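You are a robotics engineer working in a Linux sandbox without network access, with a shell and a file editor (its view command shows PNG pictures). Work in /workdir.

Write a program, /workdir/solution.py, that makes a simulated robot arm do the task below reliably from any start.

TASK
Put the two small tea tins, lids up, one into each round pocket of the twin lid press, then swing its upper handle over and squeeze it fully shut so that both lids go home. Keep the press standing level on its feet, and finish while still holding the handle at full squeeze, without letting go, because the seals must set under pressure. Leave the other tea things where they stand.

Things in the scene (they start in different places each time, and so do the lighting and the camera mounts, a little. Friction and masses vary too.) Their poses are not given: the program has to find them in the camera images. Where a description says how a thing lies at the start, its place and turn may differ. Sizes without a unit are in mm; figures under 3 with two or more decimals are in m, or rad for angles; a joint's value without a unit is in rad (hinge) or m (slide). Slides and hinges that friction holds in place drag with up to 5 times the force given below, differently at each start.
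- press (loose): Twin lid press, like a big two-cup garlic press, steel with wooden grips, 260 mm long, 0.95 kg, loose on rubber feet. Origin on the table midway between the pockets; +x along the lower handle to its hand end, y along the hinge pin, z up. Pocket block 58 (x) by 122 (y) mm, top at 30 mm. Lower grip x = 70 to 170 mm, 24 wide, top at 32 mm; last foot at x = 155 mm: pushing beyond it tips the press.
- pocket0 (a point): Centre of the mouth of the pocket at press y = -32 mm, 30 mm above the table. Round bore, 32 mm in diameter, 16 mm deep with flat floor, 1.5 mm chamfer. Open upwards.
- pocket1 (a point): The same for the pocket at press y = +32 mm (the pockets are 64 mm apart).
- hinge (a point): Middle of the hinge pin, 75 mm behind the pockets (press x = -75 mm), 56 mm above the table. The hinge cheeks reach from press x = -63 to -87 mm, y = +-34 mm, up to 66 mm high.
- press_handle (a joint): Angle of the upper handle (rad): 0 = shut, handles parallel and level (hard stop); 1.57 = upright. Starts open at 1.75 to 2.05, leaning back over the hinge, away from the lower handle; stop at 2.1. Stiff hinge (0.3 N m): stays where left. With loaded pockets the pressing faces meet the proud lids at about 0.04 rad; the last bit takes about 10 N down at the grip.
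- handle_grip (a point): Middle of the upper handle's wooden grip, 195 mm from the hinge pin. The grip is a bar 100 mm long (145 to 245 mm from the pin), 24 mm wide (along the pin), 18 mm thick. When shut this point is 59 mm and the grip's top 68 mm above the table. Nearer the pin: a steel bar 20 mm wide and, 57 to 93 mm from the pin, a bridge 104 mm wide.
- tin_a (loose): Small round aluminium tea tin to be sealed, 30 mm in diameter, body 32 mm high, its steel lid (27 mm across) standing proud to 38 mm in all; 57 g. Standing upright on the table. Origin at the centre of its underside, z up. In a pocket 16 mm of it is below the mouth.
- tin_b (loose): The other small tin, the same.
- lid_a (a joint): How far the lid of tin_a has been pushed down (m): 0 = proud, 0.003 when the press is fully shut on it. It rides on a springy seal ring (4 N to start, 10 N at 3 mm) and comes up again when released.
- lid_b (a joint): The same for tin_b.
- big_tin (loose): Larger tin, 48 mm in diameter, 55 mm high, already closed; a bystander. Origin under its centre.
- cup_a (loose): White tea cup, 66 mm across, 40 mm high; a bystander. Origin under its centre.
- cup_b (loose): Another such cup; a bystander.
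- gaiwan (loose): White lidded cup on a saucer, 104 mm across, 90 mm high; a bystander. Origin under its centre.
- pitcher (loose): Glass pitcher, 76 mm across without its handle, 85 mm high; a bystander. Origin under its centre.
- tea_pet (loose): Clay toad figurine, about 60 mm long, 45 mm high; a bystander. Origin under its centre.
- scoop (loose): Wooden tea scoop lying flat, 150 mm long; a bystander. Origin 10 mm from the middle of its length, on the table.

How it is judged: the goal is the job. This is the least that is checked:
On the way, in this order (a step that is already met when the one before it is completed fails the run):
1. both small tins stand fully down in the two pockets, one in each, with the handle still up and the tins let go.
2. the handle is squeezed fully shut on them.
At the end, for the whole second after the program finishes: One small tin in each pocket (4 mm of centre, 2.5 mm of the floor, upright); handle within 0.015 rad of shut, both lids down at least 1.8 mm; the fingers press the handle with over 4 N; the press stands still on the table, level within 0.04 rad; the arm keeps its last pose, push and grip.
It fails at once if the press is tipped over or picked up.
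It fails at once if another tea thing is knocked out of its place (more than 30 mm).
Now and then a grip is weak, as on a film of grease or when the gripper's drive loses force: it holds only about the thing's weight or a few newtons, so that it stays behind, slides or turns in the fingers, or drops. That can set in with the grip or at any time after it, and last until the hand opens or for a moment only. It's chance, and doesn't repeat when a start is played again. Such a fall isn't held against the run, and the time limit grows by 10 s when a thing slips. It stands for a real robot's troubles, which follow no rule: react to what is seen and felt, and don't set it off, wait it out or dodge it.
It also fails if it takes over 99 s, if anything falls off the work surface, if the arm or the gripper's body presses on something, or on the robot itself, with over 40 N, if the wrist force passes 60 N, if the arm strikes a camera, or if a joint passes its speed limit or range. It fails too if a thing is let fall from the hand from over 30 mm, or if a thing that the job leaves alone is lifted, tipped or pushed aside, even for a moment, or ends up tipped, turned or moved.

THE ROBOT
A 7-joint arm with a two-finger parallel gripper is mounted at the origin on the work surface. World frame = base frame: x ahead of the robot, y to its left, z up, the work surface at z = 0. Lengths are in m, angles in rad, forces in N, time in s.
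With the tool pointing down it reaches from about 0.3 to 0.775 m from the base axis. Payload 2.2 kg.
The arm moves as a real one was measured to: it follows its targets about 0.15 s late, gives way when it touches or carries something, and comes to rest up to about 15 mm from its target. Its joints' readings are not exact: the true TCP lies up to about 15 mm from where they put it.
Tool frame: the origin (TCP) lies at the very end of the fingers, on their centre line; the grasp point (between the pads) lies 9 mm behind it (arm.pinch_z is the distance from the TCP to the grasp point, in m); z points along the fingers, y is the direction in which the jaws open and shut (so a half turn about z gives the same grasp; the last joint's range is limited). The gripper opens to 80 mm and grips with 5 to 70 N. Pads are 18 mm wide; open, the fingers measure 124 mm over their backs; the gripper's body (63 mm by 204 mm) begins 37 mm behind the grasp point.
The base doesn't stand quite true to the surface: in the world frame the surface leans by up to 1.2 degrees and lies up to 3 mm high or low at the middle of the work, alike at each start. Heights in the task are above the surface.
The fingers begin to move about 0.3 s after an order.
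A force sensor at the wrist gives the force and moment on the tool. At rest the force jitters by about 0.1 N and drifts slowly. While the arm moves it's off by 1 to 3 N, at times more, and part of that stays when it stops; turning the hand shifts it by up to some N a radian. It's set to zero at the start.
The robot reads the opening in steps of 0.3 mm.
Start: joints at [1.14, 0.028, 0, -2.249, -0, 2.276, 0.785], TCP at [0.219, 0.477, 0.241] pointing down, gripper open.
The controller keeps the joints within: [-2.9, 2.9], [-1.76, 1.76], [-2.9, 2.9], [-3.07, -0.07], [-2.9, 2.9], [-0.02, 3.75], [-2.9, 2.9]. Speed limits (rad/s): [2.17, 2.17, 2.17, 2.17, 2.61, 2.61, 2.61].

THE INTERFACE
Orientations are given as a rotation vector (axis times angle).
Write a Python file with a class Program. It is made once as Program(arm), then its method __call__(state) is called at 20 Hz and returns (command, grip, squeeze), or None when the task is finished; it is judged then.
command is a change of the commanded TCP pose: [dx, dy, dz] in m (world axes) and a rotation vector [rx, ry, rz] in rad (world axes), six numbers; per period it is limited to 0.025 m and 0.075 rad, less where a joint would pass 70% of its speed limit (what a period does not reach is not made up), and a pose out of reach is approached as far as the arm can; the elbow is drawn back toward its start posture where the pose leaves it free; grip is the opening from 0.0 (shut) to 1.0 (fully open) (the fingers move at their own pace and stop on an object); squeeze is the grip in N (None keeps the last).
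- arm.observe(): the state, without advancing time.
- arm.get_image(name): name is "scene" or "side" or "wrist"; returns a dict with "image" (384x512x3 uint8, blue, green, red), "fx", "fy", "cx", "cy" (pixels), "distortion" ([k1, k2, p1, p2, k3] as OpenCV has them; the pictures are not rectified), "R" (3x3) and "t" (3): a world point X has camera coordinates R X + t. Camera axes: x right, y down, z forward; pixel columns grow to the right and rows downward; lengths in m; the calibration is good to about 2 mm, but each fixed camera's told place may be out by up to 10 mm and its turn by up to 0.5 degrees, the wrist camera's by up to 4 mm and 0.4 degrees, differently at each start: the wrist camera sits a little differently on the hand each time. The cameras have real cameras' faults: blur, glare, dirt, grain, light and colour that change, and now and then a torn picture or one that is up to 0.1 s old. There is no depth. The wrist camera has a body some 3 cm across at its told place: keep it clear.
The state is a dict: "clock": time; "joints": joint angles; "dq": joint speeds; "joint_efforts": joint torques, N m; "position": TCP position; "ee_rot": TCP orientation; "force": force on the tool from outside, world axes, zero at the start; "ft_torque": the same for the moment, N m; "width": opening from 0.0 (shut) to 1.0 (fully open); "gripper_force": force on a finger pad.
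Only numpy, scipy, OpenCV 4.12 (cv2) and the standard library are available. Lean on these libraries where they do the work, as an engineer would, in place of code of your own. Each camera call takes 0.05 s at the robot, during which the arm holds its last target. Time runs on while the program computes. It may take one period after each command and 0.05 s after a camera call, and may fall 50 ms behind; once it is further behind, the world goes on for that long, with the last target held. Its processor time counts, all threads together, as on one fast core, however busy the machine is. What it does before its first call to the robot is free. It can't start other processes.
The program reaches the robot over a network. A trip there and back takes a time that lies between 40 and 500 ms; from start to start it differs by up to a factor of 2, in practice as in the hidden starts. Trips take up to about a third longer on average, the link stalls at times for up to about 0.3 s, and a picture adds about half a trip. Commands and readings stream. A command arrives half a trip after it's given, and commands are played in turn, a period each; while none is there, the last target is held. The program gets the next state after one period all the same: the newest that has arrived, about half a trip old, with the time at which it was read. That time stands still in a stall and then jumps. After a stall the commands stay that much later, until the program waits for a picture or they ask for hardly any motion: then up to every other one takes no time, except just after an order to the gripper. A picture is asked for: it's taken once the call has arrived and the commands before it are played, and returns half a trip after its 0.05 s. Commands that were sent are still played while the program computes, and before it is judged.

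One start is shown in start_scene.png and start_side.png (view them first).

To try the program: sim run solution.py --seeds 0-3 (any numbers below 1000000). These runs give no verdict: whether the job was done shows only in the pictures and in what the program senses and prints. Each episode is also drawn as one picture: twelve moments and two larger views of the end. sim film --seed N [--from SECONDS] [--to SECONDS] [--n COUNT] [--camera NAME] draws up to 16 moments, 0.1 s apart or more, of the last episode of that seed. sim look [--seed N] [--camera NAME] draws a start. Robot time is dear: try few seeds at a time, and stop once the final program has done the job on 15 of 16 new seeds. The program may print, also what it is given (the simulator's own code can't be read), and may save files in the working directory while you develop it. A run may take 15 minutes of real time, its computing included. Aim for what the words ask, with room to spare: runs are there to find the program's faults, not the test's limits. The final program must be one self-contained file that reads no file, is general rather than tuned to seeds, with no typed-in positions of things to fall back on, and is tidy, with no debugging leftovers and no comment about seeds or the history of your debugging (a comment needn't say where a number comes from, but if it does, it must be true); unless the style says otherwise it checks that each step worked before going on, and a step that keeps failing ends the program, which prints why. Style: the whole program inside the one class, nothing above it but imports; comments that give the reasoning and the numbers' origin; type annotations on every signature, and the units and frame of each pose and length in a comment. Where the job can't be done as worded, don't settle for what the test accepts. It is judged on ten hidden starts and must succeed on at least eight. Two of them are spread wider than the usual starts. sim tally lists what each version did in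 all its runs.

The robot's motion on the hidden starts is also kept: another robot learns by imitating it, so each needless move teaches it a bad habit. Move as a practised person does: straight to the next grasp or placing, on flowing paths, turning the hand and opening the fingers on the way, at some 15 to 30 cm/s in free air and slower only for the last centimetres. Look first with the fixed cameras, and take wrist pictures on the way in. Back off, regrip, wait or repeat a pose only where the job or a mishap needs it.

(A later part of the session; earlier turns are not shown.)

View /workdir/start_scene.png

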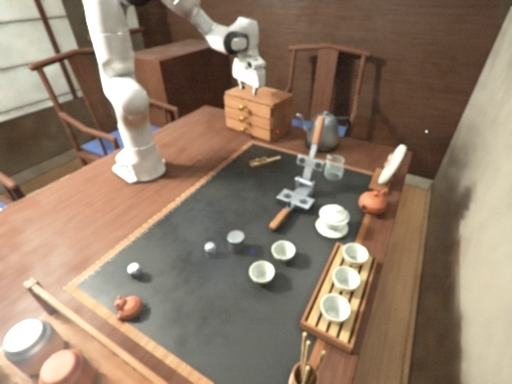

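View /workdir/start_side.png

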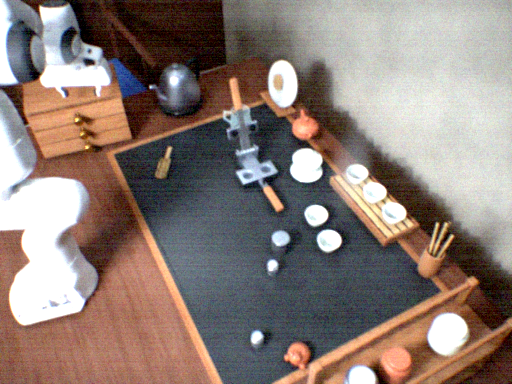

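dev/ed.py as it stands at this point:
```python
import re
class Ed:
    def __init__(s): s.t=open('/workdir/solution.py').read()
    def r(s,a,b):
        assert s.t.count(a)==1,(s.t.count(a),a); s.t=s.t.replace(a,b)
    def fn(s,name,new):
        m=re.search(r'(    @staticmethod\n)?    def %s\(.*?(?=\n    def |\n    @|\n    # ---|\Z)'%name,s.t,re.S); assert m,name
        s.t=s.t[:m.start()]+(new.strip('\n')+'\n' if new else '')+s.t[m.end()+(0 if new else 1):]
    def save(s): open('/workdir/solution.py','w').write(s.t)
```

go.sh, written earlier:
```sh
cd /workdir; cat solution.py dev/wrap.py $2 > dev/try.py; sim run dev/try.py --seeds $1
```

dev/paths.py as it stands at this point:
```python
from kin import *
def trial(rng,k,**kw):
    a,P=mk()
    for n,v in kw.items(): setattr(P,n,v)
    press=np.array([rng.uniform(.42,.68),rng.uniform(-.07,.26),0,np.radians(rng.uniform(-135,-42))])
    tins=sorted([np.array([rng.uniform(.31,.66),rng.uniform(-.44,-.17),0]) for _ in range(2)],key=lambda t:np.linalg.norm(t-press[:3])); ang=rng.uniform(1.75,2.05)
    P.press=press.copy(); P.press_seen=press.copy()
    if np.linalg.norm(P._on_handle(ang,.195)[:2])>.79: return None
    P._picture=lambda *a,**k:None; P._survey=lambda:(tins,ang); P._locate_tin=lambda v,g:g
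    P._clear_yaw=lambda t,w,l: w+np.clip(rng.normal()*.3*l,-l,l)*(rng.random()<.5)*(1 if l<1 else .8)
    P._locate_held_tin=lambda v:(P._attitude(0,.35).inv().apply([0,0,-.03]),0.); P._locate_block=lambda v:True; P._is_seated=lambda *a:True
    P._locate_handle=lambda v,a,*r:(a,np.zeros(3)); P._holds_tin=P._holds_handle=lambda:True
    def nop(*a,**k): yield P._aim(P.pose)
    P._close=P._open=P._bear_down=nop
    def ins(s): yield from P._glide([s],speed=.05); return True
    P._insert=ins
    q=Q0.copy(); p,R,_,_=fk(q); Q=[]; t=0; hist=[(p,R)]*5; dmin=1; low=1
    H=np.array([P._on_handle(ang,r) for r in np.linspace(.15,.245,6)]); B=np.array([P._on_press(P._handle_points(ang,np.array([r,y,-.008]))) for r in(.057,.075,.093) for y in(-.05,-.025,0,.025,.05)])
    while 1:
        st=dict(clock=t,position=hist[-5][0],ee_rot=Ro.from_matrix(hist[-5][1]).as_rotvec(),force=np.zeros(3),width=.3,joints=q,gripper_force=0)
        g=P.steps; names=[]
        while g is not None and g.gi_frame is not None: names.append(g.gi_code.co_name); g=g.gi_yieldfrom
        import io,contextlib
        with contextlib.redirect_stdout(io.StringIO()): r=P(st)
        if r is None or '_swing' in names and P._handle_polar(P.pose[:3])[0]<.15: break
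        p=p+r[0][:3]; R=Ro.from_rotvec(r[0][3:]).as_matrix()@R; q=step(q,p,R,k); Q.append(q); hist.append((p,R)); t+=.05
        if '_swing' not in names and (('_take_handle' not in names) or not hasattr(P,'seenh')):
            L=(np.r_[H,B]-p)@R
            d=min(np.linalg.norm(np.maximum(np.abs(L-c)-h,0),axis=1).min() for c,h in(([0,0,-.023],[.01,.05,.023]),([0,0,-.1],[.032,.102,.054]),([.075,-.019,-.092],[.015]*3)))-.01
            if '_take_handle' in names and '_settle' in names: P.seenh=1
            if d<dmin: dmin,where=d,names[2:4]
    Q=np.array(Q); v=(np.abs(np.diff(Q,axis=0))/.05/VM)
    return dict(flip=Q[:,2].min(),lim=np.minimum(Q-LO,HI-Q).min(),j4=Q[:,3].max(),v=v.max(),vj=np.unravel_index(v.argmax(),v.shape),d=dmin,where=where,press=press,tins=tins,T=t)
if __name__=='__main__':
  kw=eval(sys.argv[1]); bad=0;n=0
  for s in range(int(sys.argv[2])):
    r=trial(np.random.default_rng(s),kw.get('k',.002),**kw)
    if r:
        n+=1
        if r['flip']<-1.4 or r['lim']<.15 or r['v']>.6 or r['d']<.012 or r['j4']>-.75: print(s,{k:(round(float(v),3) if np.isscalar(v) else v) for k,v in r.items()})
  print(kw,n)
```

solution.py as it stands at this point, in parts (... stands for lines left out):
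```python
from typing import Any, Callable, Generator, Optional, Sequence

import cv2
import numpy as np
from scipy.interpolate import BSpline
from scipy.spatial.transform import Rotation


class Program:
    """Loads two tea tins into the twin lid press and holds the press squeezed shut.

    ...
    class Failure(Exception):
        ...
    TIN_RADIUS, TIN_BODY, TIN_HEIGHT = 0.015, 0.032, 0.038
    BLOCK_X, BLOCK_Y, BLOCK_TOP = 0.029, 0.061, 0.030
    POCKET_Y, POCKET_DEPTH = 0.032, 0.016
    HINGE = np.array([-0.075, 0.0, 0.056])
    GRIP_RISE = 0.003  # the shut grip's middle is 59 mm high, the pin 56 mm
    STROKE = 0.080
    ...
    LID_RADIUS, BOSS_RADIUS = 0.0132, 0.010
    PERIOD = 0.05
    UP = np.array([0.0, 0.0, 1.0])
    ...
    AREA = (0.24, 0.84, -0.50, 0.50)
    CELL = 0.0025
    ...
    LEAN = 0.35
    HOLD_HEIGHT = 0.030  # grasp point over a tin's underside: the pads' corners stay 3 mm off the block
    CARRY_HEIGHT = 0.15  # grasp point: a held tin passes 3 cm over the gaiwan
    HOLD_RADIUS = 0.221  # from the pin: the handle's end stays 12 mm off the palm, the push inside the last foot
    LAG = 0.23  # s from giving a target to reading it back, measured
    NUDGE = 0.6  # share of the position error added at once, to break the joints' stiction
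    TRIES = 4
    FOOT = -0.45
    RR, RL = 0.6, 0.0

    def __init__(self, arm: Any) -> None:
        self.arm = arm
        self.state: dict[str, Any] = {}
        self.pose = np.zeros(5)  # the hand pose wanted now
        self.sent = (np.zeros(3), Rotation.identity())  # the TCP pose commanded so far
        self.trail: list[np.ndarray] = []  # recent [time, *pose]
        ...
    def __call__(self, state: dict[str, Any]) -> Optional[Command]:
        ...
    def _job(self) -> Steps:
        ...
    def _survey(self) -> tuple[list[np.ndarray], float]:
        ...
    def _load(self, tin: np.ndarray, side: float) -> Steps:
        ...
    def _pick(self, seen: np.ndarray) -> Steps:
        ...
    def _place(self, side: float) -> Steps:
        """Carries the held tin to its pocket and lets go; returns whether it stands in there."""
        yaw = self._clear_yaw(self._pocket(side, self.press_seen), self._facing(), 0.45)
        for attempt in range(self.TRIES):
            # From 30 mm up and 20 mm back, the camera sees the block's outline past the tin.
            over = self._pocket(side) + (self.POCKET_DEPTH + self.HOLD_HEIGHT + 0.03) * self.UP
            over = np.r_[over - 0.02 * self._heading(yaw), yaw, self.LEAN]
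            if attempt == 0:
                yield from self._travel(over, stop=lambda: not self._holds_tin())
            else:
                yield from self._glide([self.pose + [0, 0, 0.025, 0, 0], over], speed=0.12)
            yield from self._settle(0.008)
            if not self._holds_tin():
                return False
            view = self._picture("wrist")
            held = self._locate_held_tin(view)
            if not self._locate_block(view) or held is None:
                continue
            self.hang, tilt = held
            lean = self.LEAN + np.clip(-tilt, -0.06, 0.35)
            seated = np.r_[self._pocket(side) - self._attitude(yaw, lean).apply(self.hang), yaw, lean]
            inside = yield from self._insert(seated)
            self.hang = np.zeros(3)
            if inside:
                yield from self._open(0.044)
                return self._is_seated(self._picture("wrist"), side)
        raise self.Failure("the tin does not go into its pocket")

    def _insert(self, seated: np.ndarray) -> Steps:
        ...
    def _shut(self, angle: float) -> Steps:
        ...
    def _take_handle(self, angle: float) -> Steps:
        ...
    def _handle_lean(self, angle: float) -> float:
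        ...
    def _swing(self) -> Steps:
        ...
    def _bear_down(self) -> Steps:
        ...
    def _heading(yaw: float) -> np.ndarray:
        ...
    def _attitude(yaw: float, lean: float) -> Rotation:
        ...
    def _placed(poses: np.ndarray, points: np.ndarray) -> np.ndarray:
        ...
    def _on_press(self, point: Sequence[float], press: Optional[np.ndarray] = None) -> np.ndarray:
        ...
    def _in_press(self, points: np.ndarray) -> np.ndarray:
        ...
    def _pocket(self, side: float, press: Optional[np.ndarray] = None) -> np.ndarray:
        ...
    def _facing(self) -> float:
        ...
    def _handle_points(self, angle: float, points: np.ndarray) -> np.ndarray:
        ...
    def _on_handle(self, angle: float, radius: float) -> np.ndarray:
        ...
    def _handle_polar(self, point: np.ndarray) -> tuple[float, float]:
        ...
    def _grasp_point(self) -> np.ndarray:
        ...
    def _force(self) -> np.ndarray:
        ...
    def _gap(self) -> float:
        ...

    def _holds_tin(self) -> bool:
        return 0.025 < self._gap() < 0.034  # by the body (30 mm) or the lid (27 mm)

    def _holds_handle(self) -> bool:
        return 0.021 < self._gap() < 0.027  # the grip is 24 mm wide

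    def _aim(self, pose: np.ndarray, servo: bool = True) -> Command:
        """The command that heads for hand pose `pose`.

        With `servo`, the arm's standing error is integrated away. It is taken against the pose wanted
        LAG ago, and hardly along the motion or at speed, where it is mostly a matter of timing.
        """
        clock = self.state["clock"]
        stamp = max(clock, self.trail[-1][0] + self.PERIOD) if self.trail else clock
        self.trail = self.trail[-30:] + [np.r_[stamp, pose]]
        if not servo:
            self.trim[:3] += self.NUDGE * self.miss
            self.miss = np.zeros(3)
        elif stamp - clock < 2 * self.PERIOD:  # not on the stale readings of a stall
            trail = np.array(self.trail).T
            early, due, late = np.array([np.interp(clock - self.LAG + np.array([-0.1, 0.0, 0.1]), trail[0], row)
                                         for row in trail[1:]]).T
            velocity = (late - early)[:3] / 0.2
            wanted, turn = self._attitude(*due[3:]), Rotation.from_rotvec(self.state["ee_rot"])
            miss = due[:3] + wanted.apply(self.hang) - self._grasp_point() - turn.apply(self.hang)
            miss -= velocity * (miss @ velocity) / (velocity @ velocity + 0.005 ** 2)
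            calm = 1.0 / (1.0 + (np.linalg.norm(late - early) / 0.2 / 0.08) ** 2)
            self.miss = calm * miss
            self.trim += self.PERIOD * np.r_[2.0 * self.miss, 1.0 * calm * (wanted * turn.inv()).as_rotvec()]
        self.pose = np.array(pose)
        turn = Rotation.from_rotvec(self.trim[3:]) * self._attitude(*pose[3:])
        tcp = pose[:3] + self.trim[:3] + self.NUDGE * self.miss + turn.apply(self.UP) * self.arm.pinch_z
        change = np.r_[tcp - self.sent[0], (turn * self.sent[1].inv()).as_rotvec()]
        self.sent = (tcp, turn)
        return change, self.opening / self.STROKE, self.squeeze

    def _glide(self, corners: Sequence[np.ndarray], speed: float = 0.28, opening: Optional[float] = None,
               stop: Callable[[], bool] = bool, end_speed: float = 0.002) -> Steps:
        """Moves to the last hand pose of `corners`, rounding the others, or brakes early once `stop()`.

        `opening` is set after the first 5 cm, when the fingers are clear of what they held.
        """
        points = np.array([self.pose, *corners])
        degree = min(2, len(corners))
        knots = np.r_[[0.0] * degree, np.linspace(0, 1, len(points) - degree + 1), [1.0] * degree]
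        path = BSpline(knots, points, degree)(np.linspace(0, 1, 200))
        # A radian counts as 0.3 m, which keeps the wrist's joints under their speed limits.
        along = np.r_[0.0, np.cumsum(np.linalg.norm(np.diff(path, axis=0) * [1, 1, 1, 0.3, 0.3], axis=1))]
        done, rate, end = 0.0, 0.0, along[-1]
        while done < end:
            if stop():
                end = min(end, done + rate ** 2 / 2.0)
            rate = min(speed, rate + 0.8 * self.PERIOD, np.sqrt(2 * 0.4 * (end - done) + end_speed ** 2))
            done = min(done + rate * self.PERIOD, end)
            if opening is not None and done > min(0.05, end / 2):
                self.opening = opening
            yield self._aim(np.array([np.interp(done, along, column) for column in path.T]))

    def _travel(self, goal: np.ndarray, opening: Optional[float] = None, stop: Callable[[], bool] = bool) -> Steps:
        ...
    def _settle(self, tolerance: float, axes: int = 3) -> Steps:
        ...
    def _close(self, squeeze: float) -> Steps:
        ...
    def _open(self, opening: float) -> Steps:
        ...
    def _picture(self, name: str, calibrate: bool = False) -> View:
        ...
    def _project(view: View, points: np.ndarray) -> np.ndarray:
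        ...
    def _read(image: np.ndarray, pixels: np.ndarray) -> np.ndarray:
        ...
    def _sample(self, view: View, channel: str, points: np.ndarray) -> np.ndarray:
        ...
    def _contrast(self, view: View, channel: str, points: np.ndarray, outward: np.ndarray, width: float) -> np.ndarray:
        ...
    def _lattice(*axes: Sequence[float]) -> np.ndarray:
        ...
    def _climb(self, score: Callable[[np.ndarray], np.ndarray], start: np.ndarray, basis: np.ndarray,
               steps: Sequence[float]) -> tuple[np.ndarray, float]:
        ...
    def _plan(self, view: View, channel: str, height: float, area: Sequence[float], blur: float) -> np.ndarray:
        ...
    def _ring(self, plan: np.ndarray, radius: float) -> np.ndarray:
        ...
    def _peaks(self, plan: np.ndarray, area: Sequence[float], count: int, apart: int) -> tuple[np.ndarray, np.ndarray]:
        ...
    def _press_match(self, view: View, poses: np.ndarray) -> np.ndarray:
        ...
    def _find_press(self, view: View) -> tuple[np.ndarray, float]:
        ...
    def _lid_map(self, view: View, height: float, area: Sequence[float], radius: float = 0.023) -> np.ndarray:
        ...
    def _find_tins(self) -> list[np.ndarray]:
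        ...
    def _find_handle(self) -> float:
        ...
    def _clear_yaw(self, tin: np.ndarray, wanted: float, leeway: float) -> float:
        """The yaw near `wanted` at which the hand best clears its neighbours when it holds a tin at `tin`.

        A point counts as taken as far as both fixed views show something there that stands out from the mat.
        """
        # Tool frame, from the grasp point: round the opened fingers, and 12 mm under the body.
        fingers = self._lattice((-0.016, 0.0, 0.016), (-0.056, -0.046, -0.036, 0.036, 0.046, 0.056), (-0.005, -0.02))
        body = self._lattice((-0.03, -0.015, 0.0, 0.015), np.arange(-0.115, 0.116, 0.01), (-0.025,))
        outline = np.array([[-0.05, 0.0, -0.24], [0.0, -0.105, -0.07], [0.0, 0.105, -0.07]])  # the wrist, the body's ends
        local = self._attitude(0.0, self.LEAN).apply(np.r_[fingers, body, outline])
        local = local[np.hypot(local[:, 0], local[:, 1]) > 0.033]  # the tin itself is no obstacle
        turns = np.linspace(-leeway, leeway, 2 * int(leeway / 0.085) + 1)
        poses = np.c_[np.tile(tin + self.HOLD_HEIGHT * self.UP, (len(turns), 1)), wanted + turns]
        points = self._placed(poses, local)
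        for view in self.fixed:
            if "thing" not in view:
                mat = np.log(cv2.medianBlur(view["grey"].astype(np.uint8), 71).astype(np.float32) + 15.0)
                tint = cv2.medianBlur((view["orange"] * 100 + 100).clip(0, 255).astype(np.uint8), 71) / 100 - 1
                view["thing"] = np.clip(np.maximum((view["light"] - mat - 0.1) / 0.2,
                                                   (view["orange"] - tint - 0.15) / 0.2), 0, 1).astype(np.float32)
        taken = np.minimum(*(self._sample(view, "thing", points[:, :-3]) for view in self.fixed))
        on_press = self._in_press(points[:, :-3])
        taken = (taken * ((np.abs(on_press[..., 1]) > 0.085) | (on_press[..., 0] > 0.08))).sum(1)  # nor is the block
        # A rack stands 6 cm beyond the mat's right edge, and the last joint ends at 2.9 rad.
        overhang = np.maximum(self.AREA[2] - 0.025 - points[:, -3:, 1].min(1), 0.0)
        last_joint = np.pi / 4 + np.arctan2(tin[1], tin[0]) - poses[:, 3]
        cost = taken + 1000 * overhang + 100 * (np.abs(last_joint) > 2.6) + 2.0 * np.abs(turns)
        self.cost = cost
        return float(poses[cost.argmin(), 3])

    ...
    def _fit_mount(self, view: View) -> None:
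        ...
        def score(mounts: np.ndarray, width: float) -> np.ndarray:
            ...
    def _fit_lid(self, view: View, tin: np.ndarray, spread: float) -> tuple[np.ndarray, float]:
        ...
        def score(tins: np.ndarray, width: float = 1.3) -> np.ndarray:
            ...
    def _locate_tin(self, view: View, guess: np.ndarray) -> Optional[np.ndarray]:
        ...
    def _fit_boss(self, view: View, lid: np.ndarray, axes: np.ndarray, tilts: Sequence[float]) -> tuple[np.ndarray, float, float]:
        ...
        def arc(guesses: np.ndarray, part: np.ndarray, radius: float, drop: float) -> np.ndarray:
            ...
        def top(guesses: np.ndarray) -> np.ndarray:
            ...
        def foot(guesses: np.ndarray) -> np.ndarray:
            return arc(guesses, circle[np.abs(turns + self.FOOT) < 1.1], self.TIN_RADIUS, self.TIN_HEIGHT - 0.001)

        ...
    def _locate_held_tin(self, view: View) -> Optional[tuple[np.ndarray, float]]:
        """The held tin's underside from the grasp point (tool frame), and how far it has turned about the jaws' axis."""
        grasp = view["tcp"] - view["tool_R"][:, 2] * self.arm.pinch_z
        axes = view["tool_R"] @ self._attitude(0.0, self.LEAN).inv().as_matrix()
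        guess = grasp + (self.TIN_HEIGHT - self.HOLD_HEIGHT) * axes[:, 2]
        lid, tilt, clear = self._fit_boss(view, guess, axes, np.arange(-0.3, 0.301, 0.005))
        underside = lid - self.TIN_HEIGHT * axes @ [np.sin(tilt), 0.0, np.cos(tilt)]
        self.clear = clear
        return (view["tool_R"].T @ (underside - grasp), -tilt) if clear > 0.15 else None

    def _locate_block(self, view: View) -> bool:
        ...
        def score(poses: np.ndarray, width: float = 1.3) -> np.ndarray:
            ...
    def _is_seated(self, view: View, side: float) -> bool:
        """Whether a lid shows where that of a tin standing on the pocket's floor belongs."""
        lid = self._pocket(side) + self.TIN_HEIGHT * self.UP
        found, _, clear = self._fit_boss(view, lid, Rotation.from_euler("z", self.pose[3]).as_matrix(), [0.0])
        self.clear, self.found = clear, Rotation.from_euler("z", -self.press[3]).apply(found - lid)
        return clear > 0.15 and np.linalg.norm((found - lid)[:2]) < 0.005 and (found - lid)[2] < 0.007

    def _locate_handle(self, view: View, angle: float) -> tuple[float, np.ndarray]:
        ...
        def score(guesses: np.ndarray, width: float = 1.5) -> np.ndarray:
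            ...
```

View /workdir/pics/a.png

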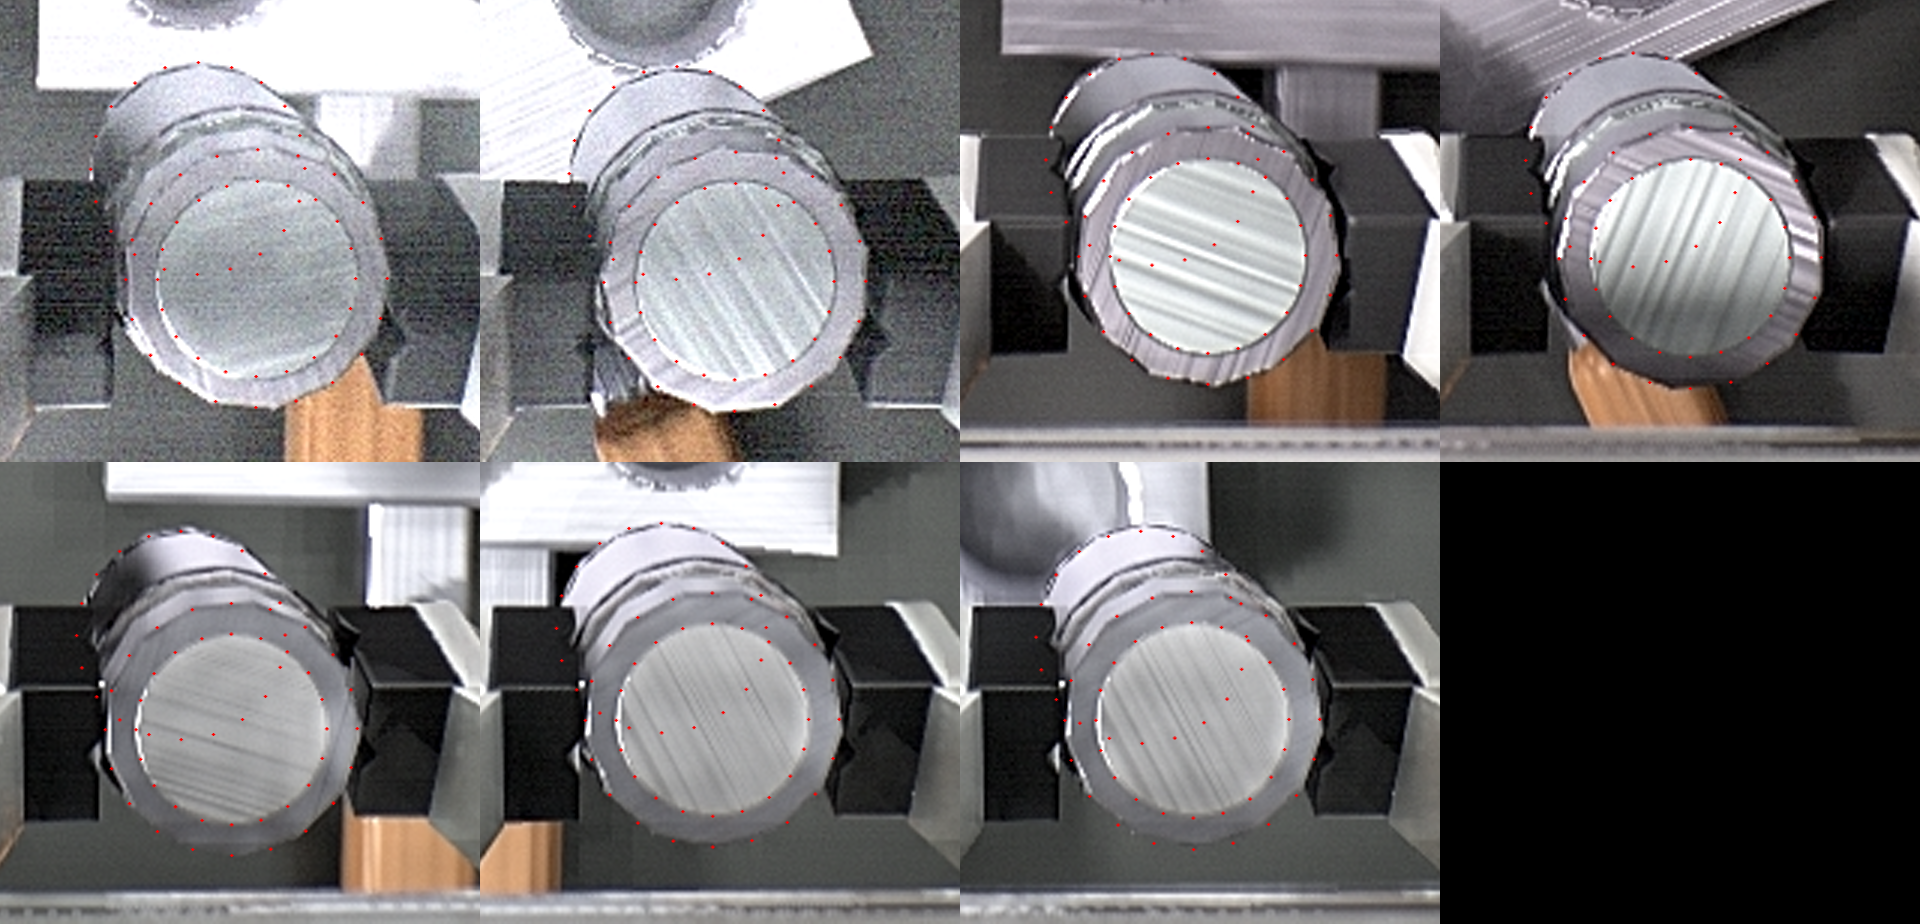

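```bash
cd /workdir; cat > dev/e2.py <<'E'
from ed import Ed
e=Ed()
e.r("    RR, RL = 0.6, 0.0\n",""); e.r("self.RR","0.6"); e.r("self.RL","0.5")
e.r("    FOOT = -0.45\n",""); e.r("turns + self.FOOT","turns - 0.45")
e.r("underside - grasp), -tilt) if clear > 0.15","underside - grasp), tilt) if clear > 0.33"); e.r("np.clip(-tilt,","np.clip(tilt,")
e.r("return clear > 0.15 and","return clear > 0.33 and")
e.r('''        cost = taken + 1000 * overhang + 100 * (np.abs(last_joint) > 2.6) + 2.0 * np.abs(turns)
''','''        # The wrist is neither cramped nor stretched between 0.45 and 0.74 m from the base's axis.
        reach = np.hypot(points[:, -3, 0], points[:, -3, 1])
        strain = 100 * np.maximum(0.42 - reach, 0.0) + 500 * np.maximum(reach - 0.76, 0.0)
        cost = taken + 1000 * overhang + strain + 50 * np.maximum(np.abs(last_joint) - 2.3, 0.0) + 2.0 * np.abs(turns)
''')
e.r("between 0.45 and 0.74","between 0.42 and 0.76")
e.r("    def _aim(self",'''    def _top_speed(self, pose: np.ndarray, tangent: np.ndarray) -> float:
        """The rate along `tangent` (a change of hand pose `pose`) that takes some joint to 50% of its limit.

        The controller drops what it cannot do at 70%. The links are the Panda's (a, d, alpha after Craig);
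        they reproduce the TCP readings.
        """
        links = zip((0, 0, 0, 0.0825, -0.0825, 0, 0.088), (0.333, 0, 0.316, 0, 0.384, 0, 0), (0, -1, 1, 1, -1, 1, 1))
        place, turn, columns, point = np.zeros(3), Rotation.identity(), [], self._grasp_point()
        for (a, d, quarters), joint in zip(links, self.state["joints"]):
            place = place + turn.apply([a, 0.0, 0.0])
            turn = turn * Rotation.from_euler("XZ", [quarters * np.pi / 2, joint])
            axis = turn.apply(self.UP)
            place = place + d * axis
            columns.append(np.r_[np.cross(axis, point - place), axis])
        twist = np.r_[tangent[:3], tangent[3] * self.UP + tangent[4] * self._heading(pose[3] - np.pi / 2)]
        rates = np.linalg.lstsq(np.transpose(columns), twist, rcond=None)[0]
        return 0.5 / max(np.abs(rates / ([2.17] * 4 + [2.61] * 3)).max(), 1e-6)

    def _aim(self''')
e.r('''        # A radian counts as 0.3 m, which keeps the wrist's joints under their speed limits.
''','''        # A radian of turning counts as 0.25 m of path.
''')
e.r("[1, 1, 1, 0.3, 0.3]","[1, 1, 1, 0.25, 0.25]")
e.r('''        done, rate, end = 0.0, 0.0, along[-1]
''','''        pose_at = interp1d(along + 1e-9 * np.arange(200), path, axis=0, fill_value="extrapolate")
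        done, rate, end = 0.0, 0.0, along[-1]
''')
e.r('''            rate = min(speed, rate + 0.8 * self.PERIOD, np''','''            limit = max(self._top_speed(self.pose, (pose_at(done + 0.001) - pose_at(done)) / 0.001), 0.04)
            rate = min(speed, limit, rate + 0.8 * self.PERIOD, np''')
e.r("np.array([np.interp(done, along, column) for column in path.T])","pose_at(done)")
e.r("import BSpline","import BSpline, interp1d")
e.save()
E
cd dev; python3 e2.py; python3 - <<'E'
s=open('paths.py').read()
a=s.index("    P._clear_yaw="); b=s.index("    P._locate_held")
s=s[:a]+'''    P.fixed=[{'thing':0}]*2; P._sample=lambda v,c,pts:np.zeros(pts.shape[:2]); cy=P._clear_yaw
    P._clear_yaw=lambda t,w,l: cy(t,w+np.clip(rng.normal()*.3*l,-l,l)*(rng.random()<.5)*(1 if l<1 else .8),l if l>1 else .09)
'''+s[b:]
s=s.replace("joints=q,","joints=Q[-5] if len(Q)>5 else Q0,").replace("lim=np.minimum(Q-LO,HI-Q).min(),","lim=np.minimum(Q-LO,HI-Q).min(),lj=np.minimum(Q-LO,HI-Q).min(0).argmin(),").replace("range(int(sys.argv[2]))","range(int(sys.argv[2]),int(sys.argv[3]))")
open('paths.py','w').write(s)
E
export OMP_NUM_THREADS=1 OPENBLAS_NUM_THREADS=1; for i in 0 1 2 3; do python3 paths.py "dict()" $((i*25)) $((i*25+25)) > /tmp/p$i & done; wait; sed 's/np.int64//g; s/array//g' /tmp/p?; bash go.sh 4-6
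```

```text
1 {'flip': -0.797, 'lim': 0.593, 'lj': 3.0, 'j4': -1.214, 'v': 0.605, 'vj': ((357), (3)), 'd': 0.021, 'where': ['_place', 'ins'], 'press': ([ 0.55,  0.24,  0.  , -2.12]), 'tins': [([ 0.46, -0.22,  0.  ]), ([ 0.64, -0.36,  0.  ])], 'T': 22.95}
{} 25
37 {'flip': -0.747, 'lim': 0.694, 'lj': 3.0, 'j4': -1.184, 'v': 0.621, 'vj': ((340), (3)), 'd': 0.013, 'where': ['_place', 'ins'], 'press': ([ 0.6 ,  0.15,  0.  , -2.24]), 'tins': [([ 0.47, -0.18,  0.  ]), ([ 0.56, -0.35,  0.  ])], 'T': 21.95}
{} 24
{} 23
{} 23
seed 4: stopped at 31.77 s: the arm or the gripper's body pressed on something with over 40 N (gripper body/arm wrist3 on press_handle_c6) (31.77 s, 0.34 s of it while the program computed)
  peaks (forces smoothed over 0.04 s; joint_speed as a share of its limit): {'wrist_N': 49.67, 'joint_speed': 0.47}
  printed:
    0.4 _survey (([ 540.  -322.5    0. ] [ 492.5 -405.     0. ]) 1.960) 
    log 12570
    5.5 _locate_tin [ 546.1 -323.6    3.9] 
    7.8 _pick True 
    10.6 _locate_held_tin ([-8.3  0.2 23.8] 0.040) 0.609[  0.3  -0.2 -25.2]
    10.6 _locate_block True [ 587.5  169.6    3.9 4311.6] mount [-2.1 -0.4 -3.7]
    13.1 _insert True [ 0.   0.6 -1. ] F[-3.8 -1.3  4.5]
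    13.7 _is_seated True [-1.4 -0.6 -3.7]0.658
    16.9 _locate_tin [ 496.7 -407.5    5.1] 
    18.7 _pick True 
    21.7 _locate_held_tin ([-10.1  -0.1  23.9] 0.055) 0.628[ -1.3   0.1 -25.9]
    21.7 _locate_block True [ 587.3  168.7    3.5 4307.1] mount [-2.  -0.8 -4.3]
    24.1 _insert True [ 0.6  2.2 -0.2] F[-2.   0.2  6. ]
    24.7 _is_seated True [-1.7 -0.7 -0.7]0.654
    27.1 _locate_handle (1.925 [-5.6  1.1 -3.4]) 
seed 5: ran (36.13 s, 0.28 s of it while the program computed)
  peaks (forces smoothed over 0.04 s; joint_speed as a share of its limit): {'wrist_N': 25.94, 'joint_speed': 0.38}
  printed:
    0.6 _survey (([ 340.  -242.5    0. ] [ 612.5 -362.5    0. ]) 1.730) 
    log 12571
    5.5 _locate_tin [ 343.3 -251.5   -0.3] 
    7.4 _pick True 
    10.2 _locate_held_tin ([-9.4  0.1 24.2] 0.040) 0.723[ -0.6  -0.1 -25.9]
    10.2 _locate_block True [ 605.6  167.6    4.9 4558.5] mount [-3.7 -1.8 -3. ]
    12.6 _insert True [-0.3  0.2 -2.2] F[-5.6 -2.   5.6]
    13.3 _is_seated True [-0.9 -1.  -4. ]0.735
    16.4 _locate_tin [ 610.9 -375.7    6.6] 
    18.2 _pick True 
    21.3 _locate_held_tin ([-10.1  -0.2  24.3] 0.060) 0.560[ -1.2   0.2 -26.3]
    21.3 _locate_block True [ 606.4  168.9    4.7 4558.5] mount [-3.7 -1.8 -3. ]
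    23.7 _insert True [-1.1  0.9 -0.7] F[-4.  -1.4  4.4]
    24.4 _is_seated True [-1.3 -1.1 -2.6]0.514
    26.8 _locate_handle (1.765 [-6.   0.3 -2.9]) 
    32.4 _swing True polar (0.129 0.225) F[ 3.1 -2.9  3.7] gap 23.5
    34.4 _bear_down True polar (-0.033 0.227) F[-5.2 -2.4 25.1] gap 23.2
    Both tins are in, and the handle is held at full squeeze.
seed 6: ran (27.32 s, 0.36 s of it while the program computed)
  peaks (forces smoothed over 0.04 s; joint_speed as a share of its limit): {'wrist_N': 8.07, 'joint_speed': 0.31}
  printed:
    0.4 _survey (([ 440.  -312.5    0. ] [ 575.  -382.5    0. ]) 2.100) 
    log 12574
    5.3 _locate_tin [ 435.8 -324.8    4.5] 
    7.0 _pick True 
    9.3 _locate_held_tin ([-11.7   0.6  26.5] 0.045) 0.504[ -1.9  -0.6 -28.9]
    9.3 _locate_block True [ 612.9  -25.4    6.3 4242.3] mount [-1.8 -1.7  2.1]
    11.5 _insert False [ 0.6  0.5 10.2] F[-2.1 -0.   7.1]
    12.6 _locate_held_tin ([-11.7   0.7  26.5] 0.045) 0.460[ -1.9  -0.7 -28.9]
    12.6 _locate_block True [ 612.9  -25.3    6.3 4243.8] mount [-1.8 -1.7  2.1]
    15.4 _insert True [ 0.9  0.1 -4.5] F[-1.1 -0.2  5. ]
    16.1 _is_seated True [-1.   0.6 -4.3]0.353
    18.6 _locate_tin [ 569.3 -394.4    7.8] 
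    20.3 _pick True 
    22.6 _locate_held_tin ([-11.1   0.9  26.7] 0.030) 0.496[ -1.3  -0.9 -28.9]
    22.6 _locate_block True [ 614.3  -24.8    5.9 4240.8] mount [-1.4 -1.3  2.3]
    25.0 _insert True [ 0.6  0.8 -1.7] F[-2.4  0.2  4.7]
    25.7 _is_seated False [-10.8   0.7   7.2]0.239
    Stopped: lost
seed 4 drawn, picture: /workdir/pics/film_29_4.png
seed 5 drawn, picture: /workdir/pics/film_29_5.png
seed 6 drawn, picture: /workdir/pics/film_29_6.png
3 run
```

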